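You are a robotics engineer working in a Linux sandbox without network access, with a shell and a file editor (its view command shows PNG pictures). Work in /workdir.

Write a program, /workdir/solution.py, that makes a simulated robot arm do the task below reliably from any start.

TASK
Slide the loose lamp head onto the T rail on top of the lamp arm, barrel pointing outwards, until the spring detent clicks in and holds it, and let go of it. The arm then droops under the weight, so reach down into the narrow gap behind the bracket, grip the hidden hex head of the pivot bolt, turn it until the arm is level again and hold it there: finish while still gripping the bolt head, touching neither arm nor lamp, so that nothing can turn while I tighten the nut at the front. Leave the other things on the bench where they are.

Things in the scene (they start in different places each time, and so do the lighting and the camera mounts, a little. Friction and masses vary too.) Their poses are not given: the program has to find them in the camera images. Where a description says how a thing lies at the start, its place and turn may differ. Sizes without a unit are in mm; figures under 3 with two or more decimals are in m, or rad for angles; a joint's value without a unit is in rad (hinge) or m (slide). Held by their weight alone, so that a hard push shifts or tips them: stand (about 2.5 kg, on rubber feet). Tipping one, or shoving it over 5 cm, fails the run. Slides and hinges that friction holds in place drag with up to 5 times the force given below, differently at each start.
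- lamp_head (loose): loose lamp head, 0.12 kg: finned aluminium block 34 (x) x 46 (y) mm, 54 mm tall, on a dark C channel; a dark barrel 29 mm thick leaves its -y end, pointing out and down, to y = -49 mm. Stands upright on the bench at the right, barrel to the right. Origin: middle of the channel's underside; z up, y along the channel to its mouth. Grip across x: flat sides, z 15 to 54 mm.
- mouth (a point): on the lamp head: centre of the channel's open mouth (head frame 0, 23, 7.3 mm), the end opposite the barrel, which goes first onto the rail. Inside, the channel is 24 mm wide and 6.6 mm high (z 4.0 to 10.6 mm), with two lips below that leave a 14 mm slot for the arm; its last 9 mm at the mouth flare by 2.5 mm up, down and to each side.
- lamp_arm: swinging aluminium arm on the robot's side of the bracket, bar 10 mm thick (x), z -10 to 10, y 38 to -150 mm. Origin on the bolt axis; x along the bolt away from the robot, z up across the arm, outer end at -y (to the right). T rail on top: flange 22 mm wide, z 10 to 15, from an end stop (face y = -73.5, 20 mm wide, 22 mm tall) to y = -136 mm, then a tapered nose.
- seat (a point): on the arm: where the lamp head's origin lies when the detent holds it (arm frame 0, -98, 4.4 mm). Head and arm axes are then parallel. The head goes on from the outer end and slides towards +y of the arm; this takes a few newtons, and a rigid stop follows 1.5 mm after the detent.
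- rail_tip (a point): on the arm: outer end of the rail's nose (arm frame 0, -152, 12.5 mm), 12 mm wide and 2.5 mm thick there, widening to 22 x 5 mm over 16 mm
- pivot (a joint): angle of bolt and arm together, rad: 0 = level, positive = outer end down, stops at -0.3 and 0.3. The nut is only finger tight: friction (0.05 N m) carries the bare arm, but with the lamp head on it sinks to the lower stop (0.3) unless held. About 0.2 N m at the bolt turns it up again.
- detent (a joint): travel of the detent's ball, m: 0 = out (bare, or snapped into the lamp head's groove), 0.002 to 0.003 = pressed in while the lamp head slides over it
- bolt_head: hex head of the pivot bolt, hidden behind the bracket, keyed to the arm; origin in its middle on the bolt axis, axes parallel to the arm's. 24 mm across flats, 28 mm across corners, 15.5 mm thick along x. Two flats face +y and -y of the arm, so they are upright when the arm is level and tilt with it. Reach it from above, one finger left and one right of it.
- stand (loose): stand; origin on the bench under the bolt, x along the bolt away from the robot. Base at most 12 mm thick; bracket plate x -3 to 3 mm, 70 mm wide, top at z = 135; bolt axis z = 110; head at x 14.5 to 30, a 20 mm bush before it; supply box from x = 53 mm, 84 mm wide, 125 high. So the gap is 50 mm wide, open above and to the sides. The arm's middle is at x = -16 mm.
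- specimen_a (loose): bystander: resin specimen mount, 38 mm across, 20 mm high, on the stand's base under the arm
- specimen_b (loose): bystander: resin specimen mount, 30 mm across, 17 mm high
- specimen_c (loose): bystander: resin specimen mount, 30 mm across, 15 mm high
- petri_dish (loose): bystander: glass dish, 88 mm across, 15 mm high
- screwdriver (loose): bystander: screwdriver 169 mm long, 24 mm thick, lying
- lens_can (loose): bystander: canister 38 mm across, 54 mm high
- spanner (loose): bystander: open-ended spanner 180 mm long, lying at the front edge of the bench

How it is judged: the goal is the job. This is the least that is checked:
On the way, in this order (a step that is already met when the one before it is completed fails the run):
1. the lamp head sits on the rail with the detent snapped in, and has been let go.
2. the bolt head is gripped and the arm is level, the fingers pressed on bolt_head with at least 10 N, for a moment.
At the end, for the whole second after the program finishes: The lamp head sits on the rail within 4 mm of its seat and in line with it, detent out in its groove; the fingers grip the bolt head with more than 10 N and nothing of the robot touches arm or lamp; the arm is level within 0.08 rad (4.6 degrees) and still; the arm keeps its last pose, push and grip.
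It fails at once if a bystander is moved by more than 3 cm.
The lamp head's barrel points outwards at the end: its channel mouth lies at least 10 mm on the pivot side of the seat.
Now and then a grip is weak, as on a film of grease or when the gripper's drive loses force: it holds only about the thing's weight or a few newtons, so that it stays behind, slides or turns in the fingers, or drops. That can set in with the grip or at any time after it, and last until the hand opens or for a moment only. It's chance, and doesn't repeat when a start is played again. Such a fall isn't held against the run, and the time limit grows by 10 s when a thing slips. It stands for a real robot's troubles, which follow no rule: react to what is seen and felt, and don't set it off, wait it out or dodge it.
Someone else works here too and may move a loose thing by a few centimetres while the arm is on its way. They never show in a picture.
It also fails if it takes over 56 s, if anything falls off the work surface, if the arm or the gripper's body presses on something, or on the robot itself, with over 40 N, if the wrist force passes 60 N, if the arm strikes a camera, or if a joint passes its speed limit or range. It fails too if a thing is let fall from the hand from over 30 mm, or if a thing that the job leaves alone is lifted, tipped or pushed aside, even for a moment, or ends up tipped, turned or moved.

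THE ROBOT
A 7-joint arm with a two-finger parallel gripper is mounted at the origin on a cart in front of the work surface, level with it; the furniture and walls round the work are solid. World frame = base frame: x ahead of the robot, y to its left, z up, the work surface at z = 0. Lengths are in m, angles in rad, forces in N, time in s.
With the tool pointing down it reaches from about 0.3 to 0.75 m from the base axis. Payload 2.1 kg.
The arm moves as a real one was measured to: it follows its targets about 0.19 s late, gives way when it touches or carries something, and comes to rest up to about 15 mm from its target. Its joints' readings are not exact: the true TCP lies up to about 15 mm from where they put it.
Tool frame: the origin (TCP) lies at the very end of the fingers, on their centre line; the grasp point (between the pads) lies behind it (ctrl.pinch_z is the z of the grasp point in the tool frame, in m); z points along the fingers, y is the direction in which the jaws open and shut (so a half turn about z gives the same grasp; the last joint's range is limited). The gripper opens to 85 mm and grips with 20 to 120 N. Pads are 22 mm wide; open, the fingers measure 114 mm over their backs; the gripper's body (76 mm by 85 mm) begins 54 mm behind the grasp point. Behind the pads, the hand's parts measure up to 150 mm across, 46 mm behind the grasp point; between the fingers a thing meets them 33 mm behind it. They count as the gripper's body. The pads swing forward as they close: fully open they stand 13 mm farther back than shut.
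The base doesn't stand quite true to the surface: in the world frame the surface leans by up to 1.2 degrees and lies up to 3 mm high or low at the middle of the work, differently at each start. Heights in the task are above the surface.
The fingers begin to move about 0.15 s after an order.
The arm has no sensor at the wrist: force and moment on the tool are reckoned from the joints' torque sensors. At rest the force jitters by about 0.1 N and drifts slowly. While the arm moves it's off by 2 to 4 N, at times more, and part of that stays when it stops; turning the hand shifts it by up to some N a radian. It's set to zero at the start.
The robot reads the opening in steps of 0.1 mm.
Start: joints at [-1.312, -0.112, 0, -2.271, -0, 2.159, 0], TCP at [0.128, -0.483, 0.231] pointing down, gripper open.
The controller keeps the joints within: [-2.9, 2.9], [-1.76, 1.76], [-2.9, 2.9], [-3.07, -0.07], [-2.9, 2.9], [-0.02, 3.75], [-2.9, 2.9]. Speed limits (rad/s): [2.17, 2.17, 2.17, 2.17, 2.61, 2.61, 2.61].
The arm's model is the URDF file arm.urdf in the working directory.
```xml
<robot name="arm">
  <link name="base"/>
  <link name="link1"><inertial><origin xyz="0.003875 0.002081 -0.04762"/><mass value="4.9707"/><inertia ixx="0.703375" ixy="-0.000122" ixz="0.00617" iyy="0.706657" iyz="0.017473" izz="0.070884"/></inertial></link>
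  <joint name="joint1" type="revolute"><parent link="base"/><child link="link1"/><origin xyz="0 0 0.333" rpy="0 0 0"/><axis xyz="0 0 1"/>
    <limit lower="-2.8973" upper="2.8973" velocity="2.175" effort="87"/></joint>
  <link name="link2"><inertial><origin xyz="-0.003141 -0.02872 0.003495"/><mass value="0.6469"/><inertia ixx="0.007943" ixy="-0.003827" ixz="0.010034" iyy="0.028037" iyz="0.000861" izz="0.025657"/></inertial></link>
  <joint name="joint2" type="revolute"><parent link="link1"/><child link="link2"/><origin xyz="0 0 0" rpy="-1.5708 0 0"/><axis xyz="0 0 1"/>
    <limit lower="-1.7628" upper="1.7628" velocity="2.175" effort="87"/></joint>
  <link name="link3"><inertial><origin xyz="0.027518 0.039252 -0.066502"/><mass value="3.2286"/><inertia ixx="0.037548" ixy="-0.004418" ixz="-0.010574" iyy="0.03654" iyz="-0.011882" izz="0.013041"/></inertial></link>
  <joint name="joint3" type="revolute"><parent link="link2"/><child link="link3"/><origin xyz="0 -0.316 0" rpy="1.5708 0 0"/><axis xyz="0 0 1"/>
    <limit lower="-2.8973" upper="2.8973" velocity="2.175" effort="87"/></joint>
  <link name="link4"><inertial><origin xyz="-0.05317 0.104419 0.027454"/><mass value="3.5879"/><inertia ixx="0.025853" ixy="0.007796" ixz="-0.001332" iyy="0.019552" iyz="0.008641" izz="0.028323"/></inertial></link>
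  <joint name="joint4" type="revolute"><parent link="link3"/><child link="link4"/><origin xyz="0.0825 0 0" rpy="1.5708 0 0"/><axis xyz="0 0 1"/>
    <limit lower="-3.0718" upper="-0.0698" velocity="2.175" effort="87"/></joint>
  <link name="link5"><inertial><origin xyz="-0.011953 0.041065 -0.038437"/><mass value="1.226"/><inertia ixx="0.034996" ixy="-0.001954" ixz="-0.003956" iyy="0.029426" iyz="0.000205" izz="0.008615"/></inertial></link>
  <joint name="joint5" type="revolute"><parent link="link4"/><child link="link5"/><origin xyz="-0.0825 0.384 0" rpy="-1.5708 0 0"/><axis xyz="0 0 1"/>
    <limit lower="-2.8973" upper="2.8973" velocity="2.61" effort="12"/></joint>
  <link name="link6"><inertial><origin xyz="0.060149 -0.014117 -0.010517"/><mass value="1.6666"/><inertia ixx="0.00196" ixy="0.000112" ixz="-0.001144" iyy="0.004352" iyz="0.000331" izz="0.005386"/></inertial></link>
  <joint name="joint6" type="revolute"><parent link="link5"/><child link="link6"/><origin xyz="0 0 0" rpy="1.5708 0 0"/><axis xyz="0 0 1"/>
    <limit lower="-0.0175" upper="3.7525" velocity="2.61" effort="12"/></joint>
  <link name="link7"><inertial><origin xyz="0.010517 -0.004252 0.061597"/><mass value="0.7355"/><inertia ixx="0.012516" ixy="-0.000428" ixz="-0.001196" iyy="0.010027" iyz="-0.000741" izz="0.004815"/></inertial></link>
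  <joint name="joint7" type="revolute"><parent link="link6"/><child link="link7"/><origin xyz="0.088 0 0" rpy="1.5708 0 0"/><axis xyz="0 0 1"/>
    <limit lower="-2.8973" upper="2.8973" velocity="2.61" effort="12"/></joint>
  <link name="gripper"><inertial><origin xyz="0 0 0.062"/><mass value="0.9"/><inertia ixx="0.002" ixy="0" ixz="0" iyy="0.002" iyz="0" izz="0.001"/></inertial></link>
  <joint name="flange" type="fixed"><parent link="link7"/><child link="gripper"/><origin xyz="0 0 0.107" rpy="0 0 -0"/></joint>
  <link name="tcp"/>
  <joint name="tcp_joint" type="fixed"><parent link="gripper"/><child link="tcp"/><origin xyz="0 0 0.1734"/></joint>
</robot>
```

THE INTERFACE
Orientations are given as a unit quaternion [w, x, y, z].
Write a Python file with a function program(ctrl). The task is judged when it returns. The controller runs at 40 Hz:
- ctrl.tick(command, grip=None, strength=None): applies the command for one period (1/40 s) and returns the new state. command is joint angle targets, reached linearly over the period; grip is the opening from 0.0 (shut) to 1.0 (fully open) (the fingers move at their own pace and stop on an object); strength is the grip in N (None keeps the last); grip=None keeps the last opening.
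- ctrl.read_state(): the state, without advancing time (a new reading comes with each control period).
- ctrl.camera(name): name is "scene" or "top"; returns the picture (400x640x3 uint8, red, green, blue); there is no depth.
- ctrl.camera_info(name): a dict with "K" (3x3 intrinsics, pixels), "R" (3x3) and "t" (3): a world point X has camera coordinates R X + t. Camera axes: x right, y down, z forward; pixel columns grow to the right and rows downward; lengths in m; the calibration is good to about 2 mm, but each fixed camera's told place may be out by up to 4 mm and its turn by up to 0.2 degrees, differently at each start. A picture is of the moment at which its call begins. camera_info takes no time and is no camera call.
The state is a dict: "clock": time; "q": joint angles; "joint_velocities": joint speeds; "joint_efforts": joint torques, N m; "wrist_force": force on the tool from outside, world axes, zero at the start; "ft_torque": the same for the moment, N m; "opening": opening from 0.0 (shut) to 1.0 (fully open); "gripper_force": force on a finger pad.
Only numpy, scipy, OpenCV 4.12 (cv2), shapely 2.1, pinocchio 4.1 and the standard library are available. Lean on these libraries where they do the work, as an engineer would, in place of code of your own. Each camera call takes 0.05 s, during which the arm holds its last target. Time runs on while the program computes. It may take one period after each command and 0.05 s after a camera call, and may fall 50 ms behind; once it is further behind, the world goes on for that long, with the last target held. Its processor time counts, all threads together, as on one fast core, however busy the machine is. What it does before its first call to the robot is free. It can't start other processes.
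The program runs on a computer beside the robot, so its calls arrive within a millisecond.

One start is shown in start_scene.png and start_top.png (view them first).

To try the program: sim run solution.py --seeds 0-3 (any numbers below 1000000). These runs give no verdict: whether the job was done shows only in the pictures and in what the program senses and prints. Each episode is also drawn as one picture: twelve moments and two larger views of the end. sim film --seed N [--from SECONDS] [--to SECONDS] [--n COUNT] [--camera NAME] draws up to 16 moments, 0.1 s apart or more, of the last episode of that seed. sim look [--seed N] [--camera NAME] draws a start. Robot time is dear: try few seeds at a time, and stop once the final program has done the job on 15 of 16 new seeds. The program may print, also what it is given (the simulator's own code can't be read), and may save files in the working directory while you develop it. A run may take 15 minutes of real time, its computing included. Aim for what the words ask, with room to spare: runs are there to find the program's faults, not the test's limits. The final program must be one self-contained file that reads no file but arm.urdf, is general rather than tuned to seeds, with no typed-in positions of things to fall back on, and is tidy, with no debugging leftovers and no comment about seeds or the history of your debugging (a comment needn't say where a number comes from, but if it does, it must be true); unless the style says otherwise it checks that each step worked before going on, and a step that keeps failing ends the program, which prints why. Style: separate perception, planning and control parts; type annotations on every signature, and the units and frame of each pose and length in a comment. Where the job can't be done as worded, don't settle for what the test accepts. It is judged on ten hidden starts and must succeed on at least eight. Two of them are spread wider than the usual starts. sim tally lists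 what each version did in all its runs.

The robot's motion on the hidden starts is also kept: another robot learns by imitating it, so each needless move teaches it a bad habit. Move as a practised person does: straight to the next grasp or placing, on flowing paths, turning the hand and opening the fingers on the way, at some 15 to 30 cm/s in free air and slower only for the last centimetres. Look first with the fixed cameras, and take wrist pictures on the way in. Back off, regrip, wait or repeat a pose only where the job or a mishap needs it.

View /workdir/start_scene.png

View /workdir/start_top.png

```bash
cd /workdir; ls -la; sim --help; sim run --help; sim look --help; sim film --help; nproc; python -V
```

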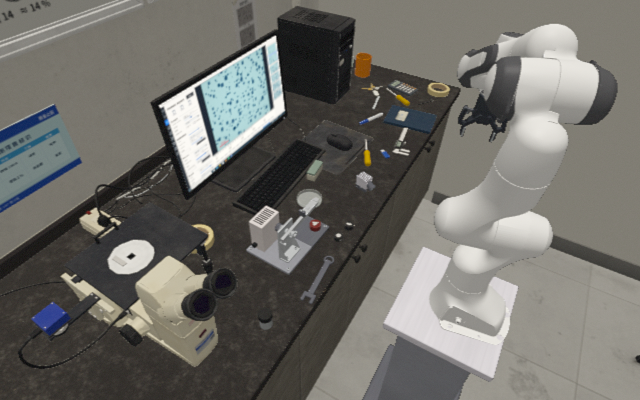

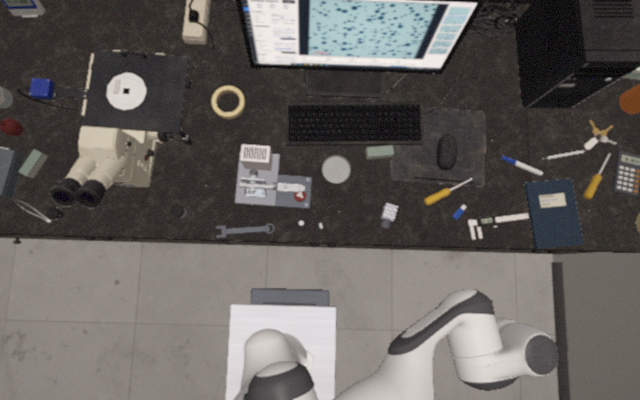

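```text
total 816
drwxr-xr-x  3 agent agent   4096 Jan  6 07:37 .
drwxr-xr-x 23 root  root    4096 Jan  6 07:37 ..
-rw-r--r--  1 agent agent   3563 Jan  1  1970 arm.urdf
drwxr-xr-x  2 agent agent   4096 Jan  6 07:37 pics
-rw-r--r--  1 agent agent 396296 Jan  1  1970 start_scene.png
-rw-r--r--  1 agent agent 420381 Jan  1  1970 start_top.png
usage: sim [-h] {run,look,film,tally} ...

positional arguments:
  {run,look,film,tally}

options:
  -h, --help            show this help message and exit
usage: sim run [-h] [--seeds SEEDS] [--film] program

positional arguments:
  program

options:
  -h, --help     show this help message and exit
  --seeds SEEDS
  --film
usage: sim look [-h] [--seed SEED] [--camera CAMERA]

options:
  -h, --help       show this help message and exit
  --seed SEED
  --camera CAMERA
usage: sim film [-h] [--seed SEED] [--from START] [--to STOP] [--n N]
                [--camera CAMERA]

options:
  -h, --help       show this help message and exit
  --seed SEED
  --from START
  --to STOP
  --n N
  --camera CAMERA
4
Python 3.13.15
```

```bash
cd /workdir; ls pics; cat arm.urdf | head -5; python -c "
import cv2
a=cv2.imread('start_scene.png');b=cv2.imread('start_top.png')
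cv2.imwrite('/tmp/a.png',cv2.resize(a[150:300,230:400],None,fx=7,fy=7,interpolation=cv2.INTER_CUBIC))
cv2.imwrite('/tmp/b.png',cv2.resize(b[130:250,220:420],None,fx=7,fy=7,interpolation=cv2.INTER_CUBIC))
"; sim tally; pip list 2>/dev/null; sim look --seed 1
```

View /tmp/a.png

View /tmp/b.png

```text
<robot name="arm">
  <link name="base"/>
  <link name="link1"><inertial><origin xyz="0.003875 0.002081 -0.04762"/><mass value="4.9707"/><inertia ixx="0.703375" ixy="-0.000122" ixz="0.00617" iyy="0.706657" iyz="0.017473" izz="0.070884"/></inertial></link>
  <joint name="joint1" type="revolute"><parent link="base"/><child link="link1"/><origin xyz="0 0 0.333" rpy="0 0 0"/><axis xyz="0 0 1"/>
    <limit lower="-2.8973" upper="2.8973" velocity="2.175" effort="87"/></joint>
no runs yet
picture: /workdir/pics/look_1.png
```

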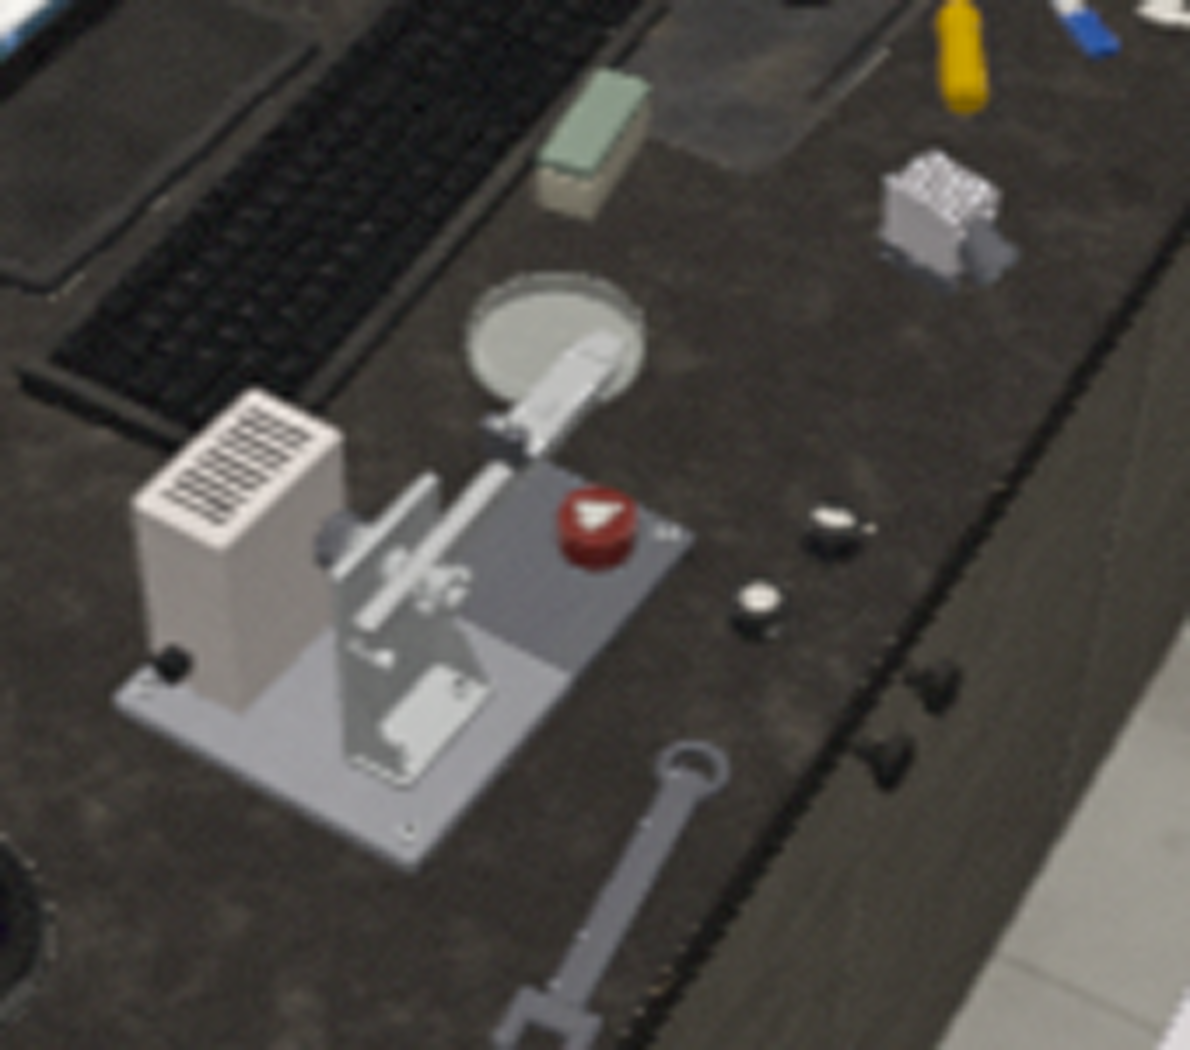

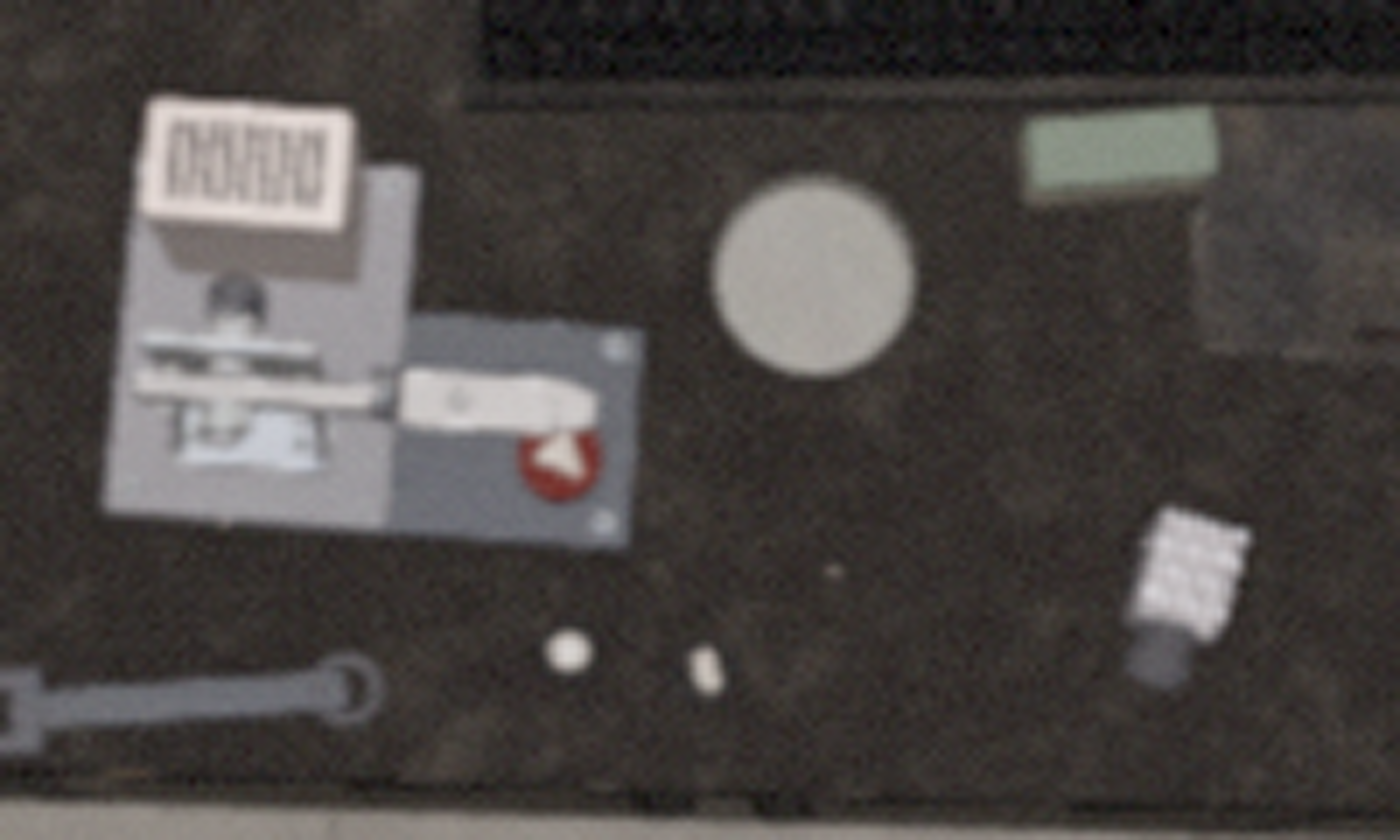

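```bash
cd /workdir; mkdir -p data dev; cat > dev/grab.py <<'E'
import numpy as np, pickle, time, os
def program(ctrl):
    d={}
    for n in ('scene','top'):
        d[n]=[ctrl.camera(n) for _ in range(4)]
        d[n+'_info']=ctrl.camera_info(n)
    d['state']=ctrl.read_state()
    print(d['scene_info'],d['top_info'],d['state'],ctrl.pinch_z,[a for a in dir(ctrl) if a[0]!='_'])
    k=len(os.listdir('data'))
    pickle.dump(d,open(f'data/g{k}.pkl','wb'))
E
sim run dev/grab.py --seeds 0; ls data pics
```

View /workdir/pics/look_1.png

```text
seed 0: ran (1.7 s)
  peaks (forces smoothed over 0.04 s; joint_speed as a share of its limit): {'wrist_N': 0.12, 'joint_speed': 0.0}
  printed:
    {'K': array([[414.00876052,   0.        , 317.22564285],
           [  0.        , 414.00876052, 200.50935198],
           [  0.        ,   0.        ,   1.        ]]), 'R': array([[-0.90063608, -0.43400932, -0.02214856],
           [-0.29456471,  0.64715081, -0.70315536],
           [ 0.31950944, -0.6267629 , -0.7106912 ]]), 't': array([0.38444904, 0.25334844, 1.18998598])} {'K': array([[455.69955188,   0.        , 312.13263603],
           [  0.        , 455.69955188, 195.62792694],
           [  0.        ,   0.        ,   1.        ]]), 'R': array([[ 0.00401866, -0.99995461, -0.00863902],
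           [-0.98491863, -0.00246361, -0.17300064],
           [ 0.1729715 ,  0.00920396, -0.98488382]]), 't': array([-0.04435359,  0.50227563,  1.3337241 ])} {'clock': 0.4, 'q': array([-1.31199659e+00, -1.09252553e-01, -3.87829778e-07, -2.27069221e+00,
           -7.42349100e-06,  2.15911405e+00,  5.59875088e-07]), 'joint_velocities': array([ 4.80306639e-04,  3.22187128e-04, -3.37402990e-04, -1.59258769e-04,
            4.25640692e-05, -4.22394812e-04, -2.08331993e-04]), 'joint_efforts': array([-2.48837313e-02, -2.62998622e+01, -1.40483934e-01,  2.26248022e+01,
            5.97511591e-01,  2.47335782e+00, -1.47328822e-02]), 'wrist_force': array([-0.03218209, -0.13572545,  0.1138755 ]), 'ft_torque': array([-0.03345433,  0.01009796, -0.00315358]), 'gripper_force': 0.0, 'opening': 1.0006440281030444} -0.0187 ['IKError', 'camera', 'camera_info', 'pinch_z', 'read_state', 'tick']
1 run
data:
g0.pkl

pics:
look_1.png
```

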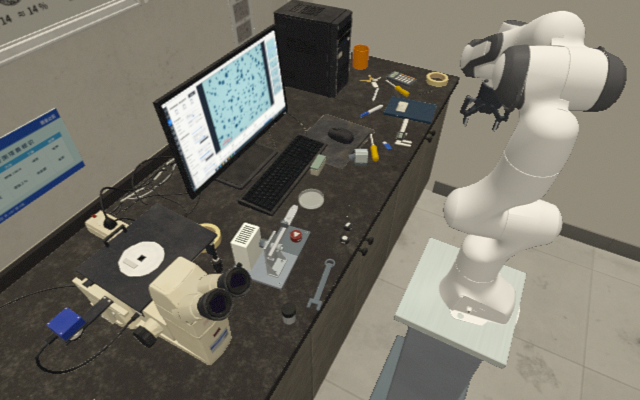

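```bash
cd /workdir; sed -i '/print(/d' dev/grab.py; sed -i "s/k=len(os.listdir('data'))/k=int(abs(d['top_info']['t'][0])*1e7)/" dev/grab.py; mv data/g0.pkl data/s0.pkl; for s in 1 2 3 4 5 6 7 8 9 10 11; do sim run dev/grab.py --seeds $s >/dev/null; mv data/g*.pkl data/s$s.pkl; done; ls data pics; cat > dev/mont.py <<'E'
import cv2,pickle,numpy as np
T=[];S=[]
for s in range(12):
    d=pickle.load(open(f'data/s{s}.pkl','rb'))
    T.append(cv2.resize(np.mean(d['top'],0).astype(np.uint8)[110:260,200:460,::-1],None,fx=2.3,fy=2.3,interpolation=cv2.INTER_CUBIC))
    S.append(cv2.resize(np.mean(d['scene'],0).astype(np.uint8)[120:310,210:430,::-1],None,fx=2.2,fy=2.2,interpolation=cv2.INTER_CUBIC))
    for n in('top','scene'):
        i=d[n+'_info'];print(s,n,(-i['R'].T@i['t']).round(3),i['K'][0,0].round(1),end=' | ')
    print()
cv2.imwrite('/tmp/a.png',np.vstack([np.hstack(T[i:i+3]) for i in range(0,12,3)]))
cv2.imwrite('/tmp/b.png',np.vstack([np.hstack(S[i:i+4]) for i in range(0,12,4)]))
E
python dev/mont.py
```

View /tmp/a.png

View /tmp/b.png

```text
data:
s0.pkl
s1.pkl
s10.pkl
s11.pkl
s2.pkl
s3.pkl
s4.pkl
s5.pkl
s6.pkl
s7.pkl
s8.pkl
s9.pkl

pics:
look_1.png
0 top [ 0.264 -0.055  1.4  ] 455.7 | 0 scene [0.041 0.749 1.032] 414.0 | 
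1 top [ 0.289 -0.05   1.398] 455.7 | 1 scene [0.073 0.779 1.031] 414.0 | 
2 top [ 0.245 -0.078  1.419] 455.7 | 2 scene [0.033 0.744 1.04 ] 414.0 | 
3 top [ 0.238 -0.067  1.409] 455.7 | 3 scene [0.025 0.764 1.029] 414.0 | 
4 top [ 0.284 -0.047  1.397] 455.7 | 4 scene [0.064 0.785 1.05 ] 414.0 | 
5 top [ 0.241 -0.076  1.422] 455.7 | 5 scene [0.045 0.769 1.037] 414.0 | 
6 top [ 0.269 -0.075  1.424] 455.7 | 6 scene [0.072 0.783 1.058] 414.0 | 
7 top [ 0.254 -0.063  1.389] 455.7 | 7 scene [0.018 0.748 1.03 ] 414.0 | 
8 top [ 0.25  -0.042  1.413] 455.7 | 8 scene [0.031 0.778 1.044] 414.0 | 
9 top [ 0.255 -0.048  1.422] 455.7 | 9 scene [0.052 0.798 1.02 ] 414.0 | 
10 top [ 0.273 -0.066  1.429] 455.7 | 10 scene [0.041 0.772 1.034] 414.0 | 
11 top [ 0.233 -0.045  1.387] 455.7 | 11 scene [0.02  0.79  1.031] 414.0 |
```

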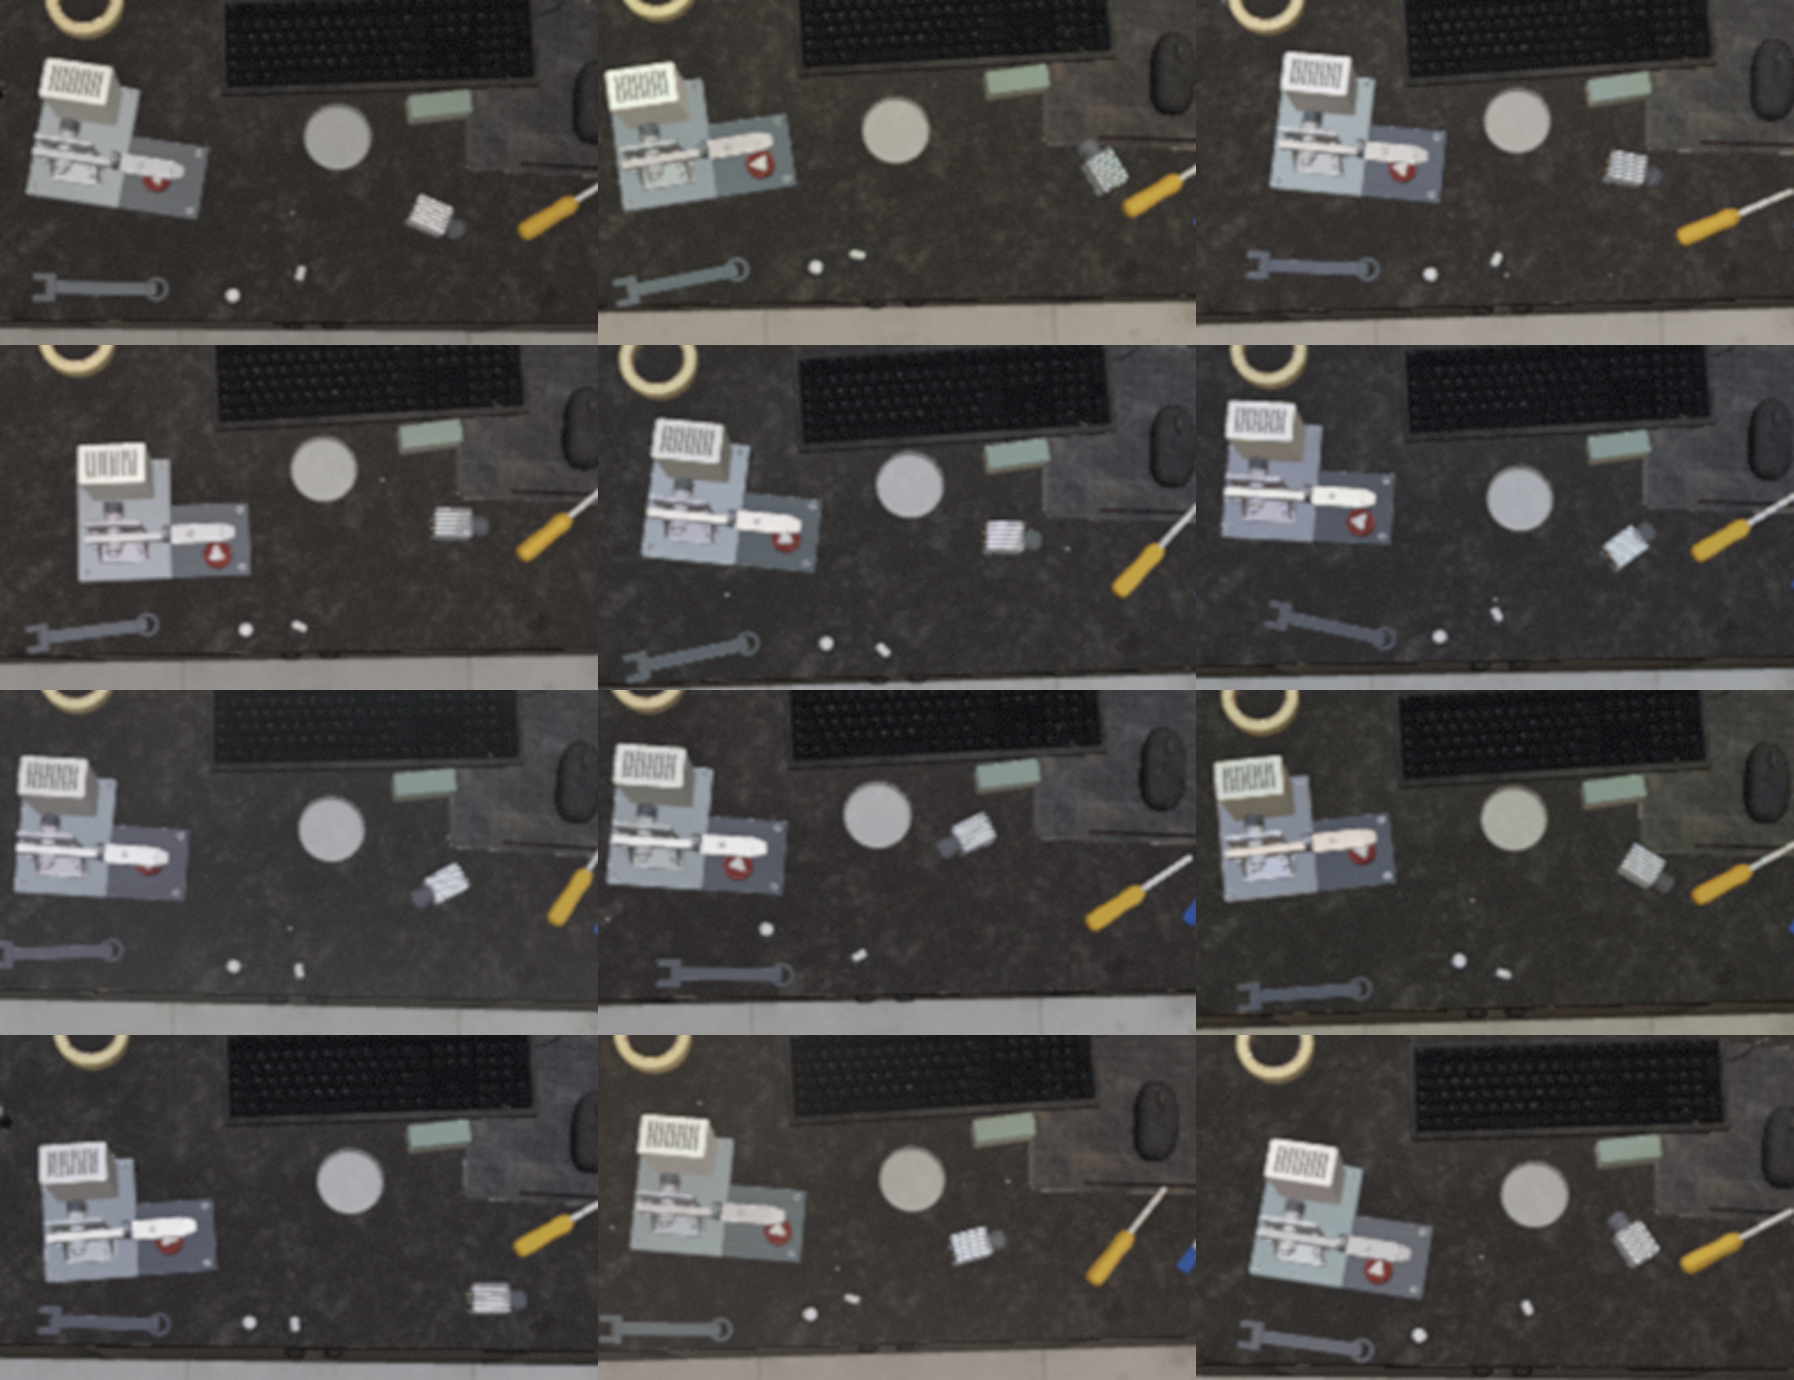

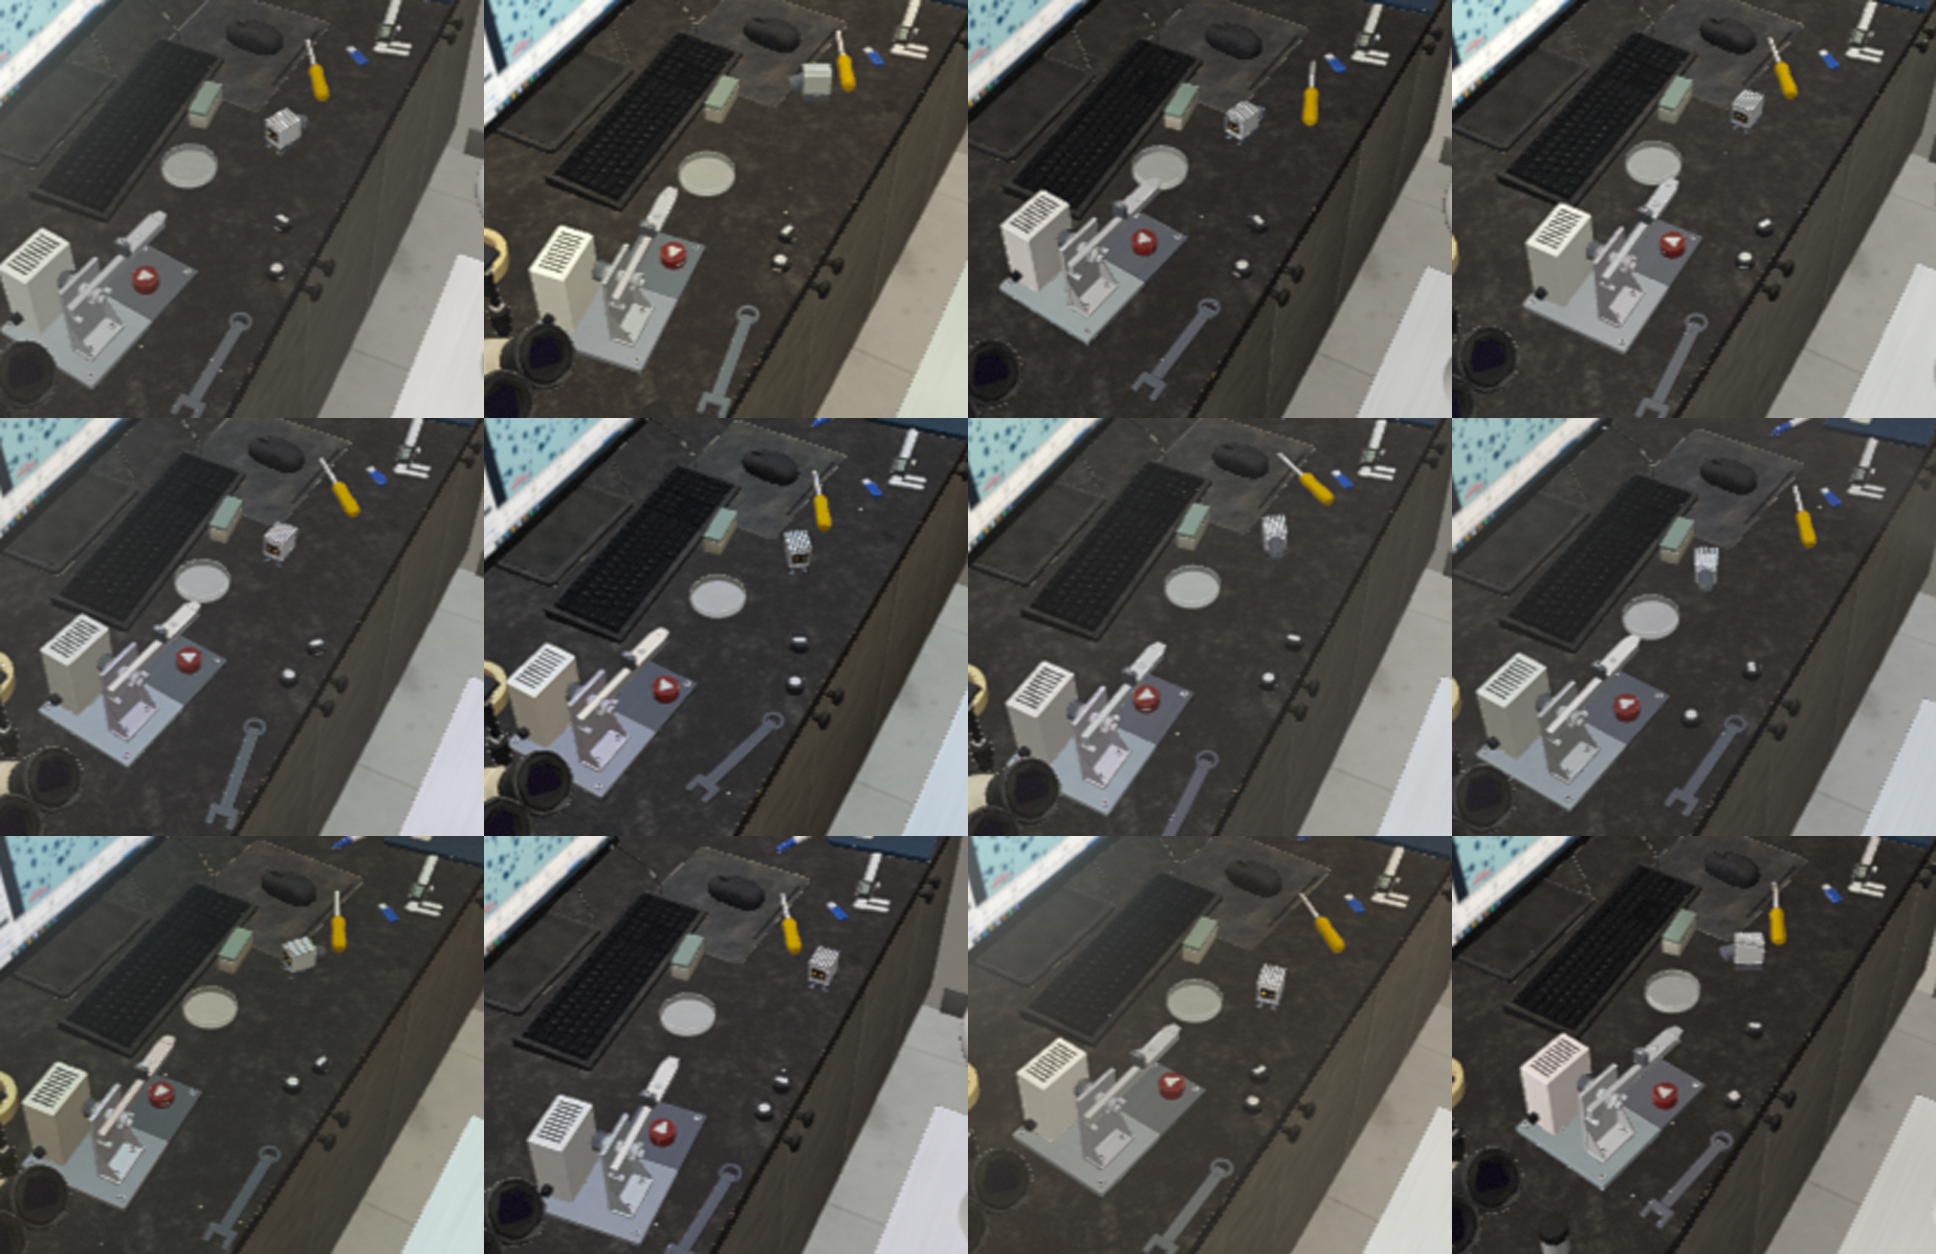

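```bash
cd /workdir; cat > dev/z.py <<'E'
import cv2,pickle,numpy as np
d=pickle.load(open('data/s3.pkl','rb'))
for n in('top','scene'):
    a=np.array(d[n],float);print(n,a.std(0,ddof=1).mean(), a.mean((1,2,3)))
t=np.mean(d['top'],0).astype(np.uint8)[...,::-1];s=np.mean(d['scene'],0).astype(np.uint8)[...,::-1]
cv2.imwrite('/tmp/a.png',np.hstack([cv2.resize(t[145:220,228:315],None,fx=10,fy=10,interpolation=0),cv2.resize(s[198:283,238:328],None,fx=10,fy=10,interpolation=0)[:750+100][50:800]]))
H=[]
pos={0:((388,204),(339,178)),1:((420,182),(361,155)),3:((398,187),(344,170)),5:((386,198),(352,179)),6:((393,194),(349,172)),11:((391,199),(344,171))}
for k,(a,b) in pos.items():
    d=pickle.load(open(f'data/s{k}.pkl','rb'))
    r=[]
    for n,p in(('top',a),('scene',b)):
        im=np.mean(d[n],0)[p[1]-16:p[1]+16,p[0]-16:p[0]+16,::-1]
        r.append(cv2.resize((255*(im/255)**.7).astype(np.uint8),None,fx=10,fy=10,interpolation=0))
    H.append(np.vstack(r))
cv2.imwrite('/tmp/b.png',np.hstack(H))
E
python dev/z.py
```

View /tmp/a.png

View /tmp/b.png

```text
top 2.244462360691069 [100.02372526 100.02703255 100.02996224 100.0344375 ]
scene 1.123851914451528 [108.96263802 108.96166927 108.95803255 108.96459766]
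```

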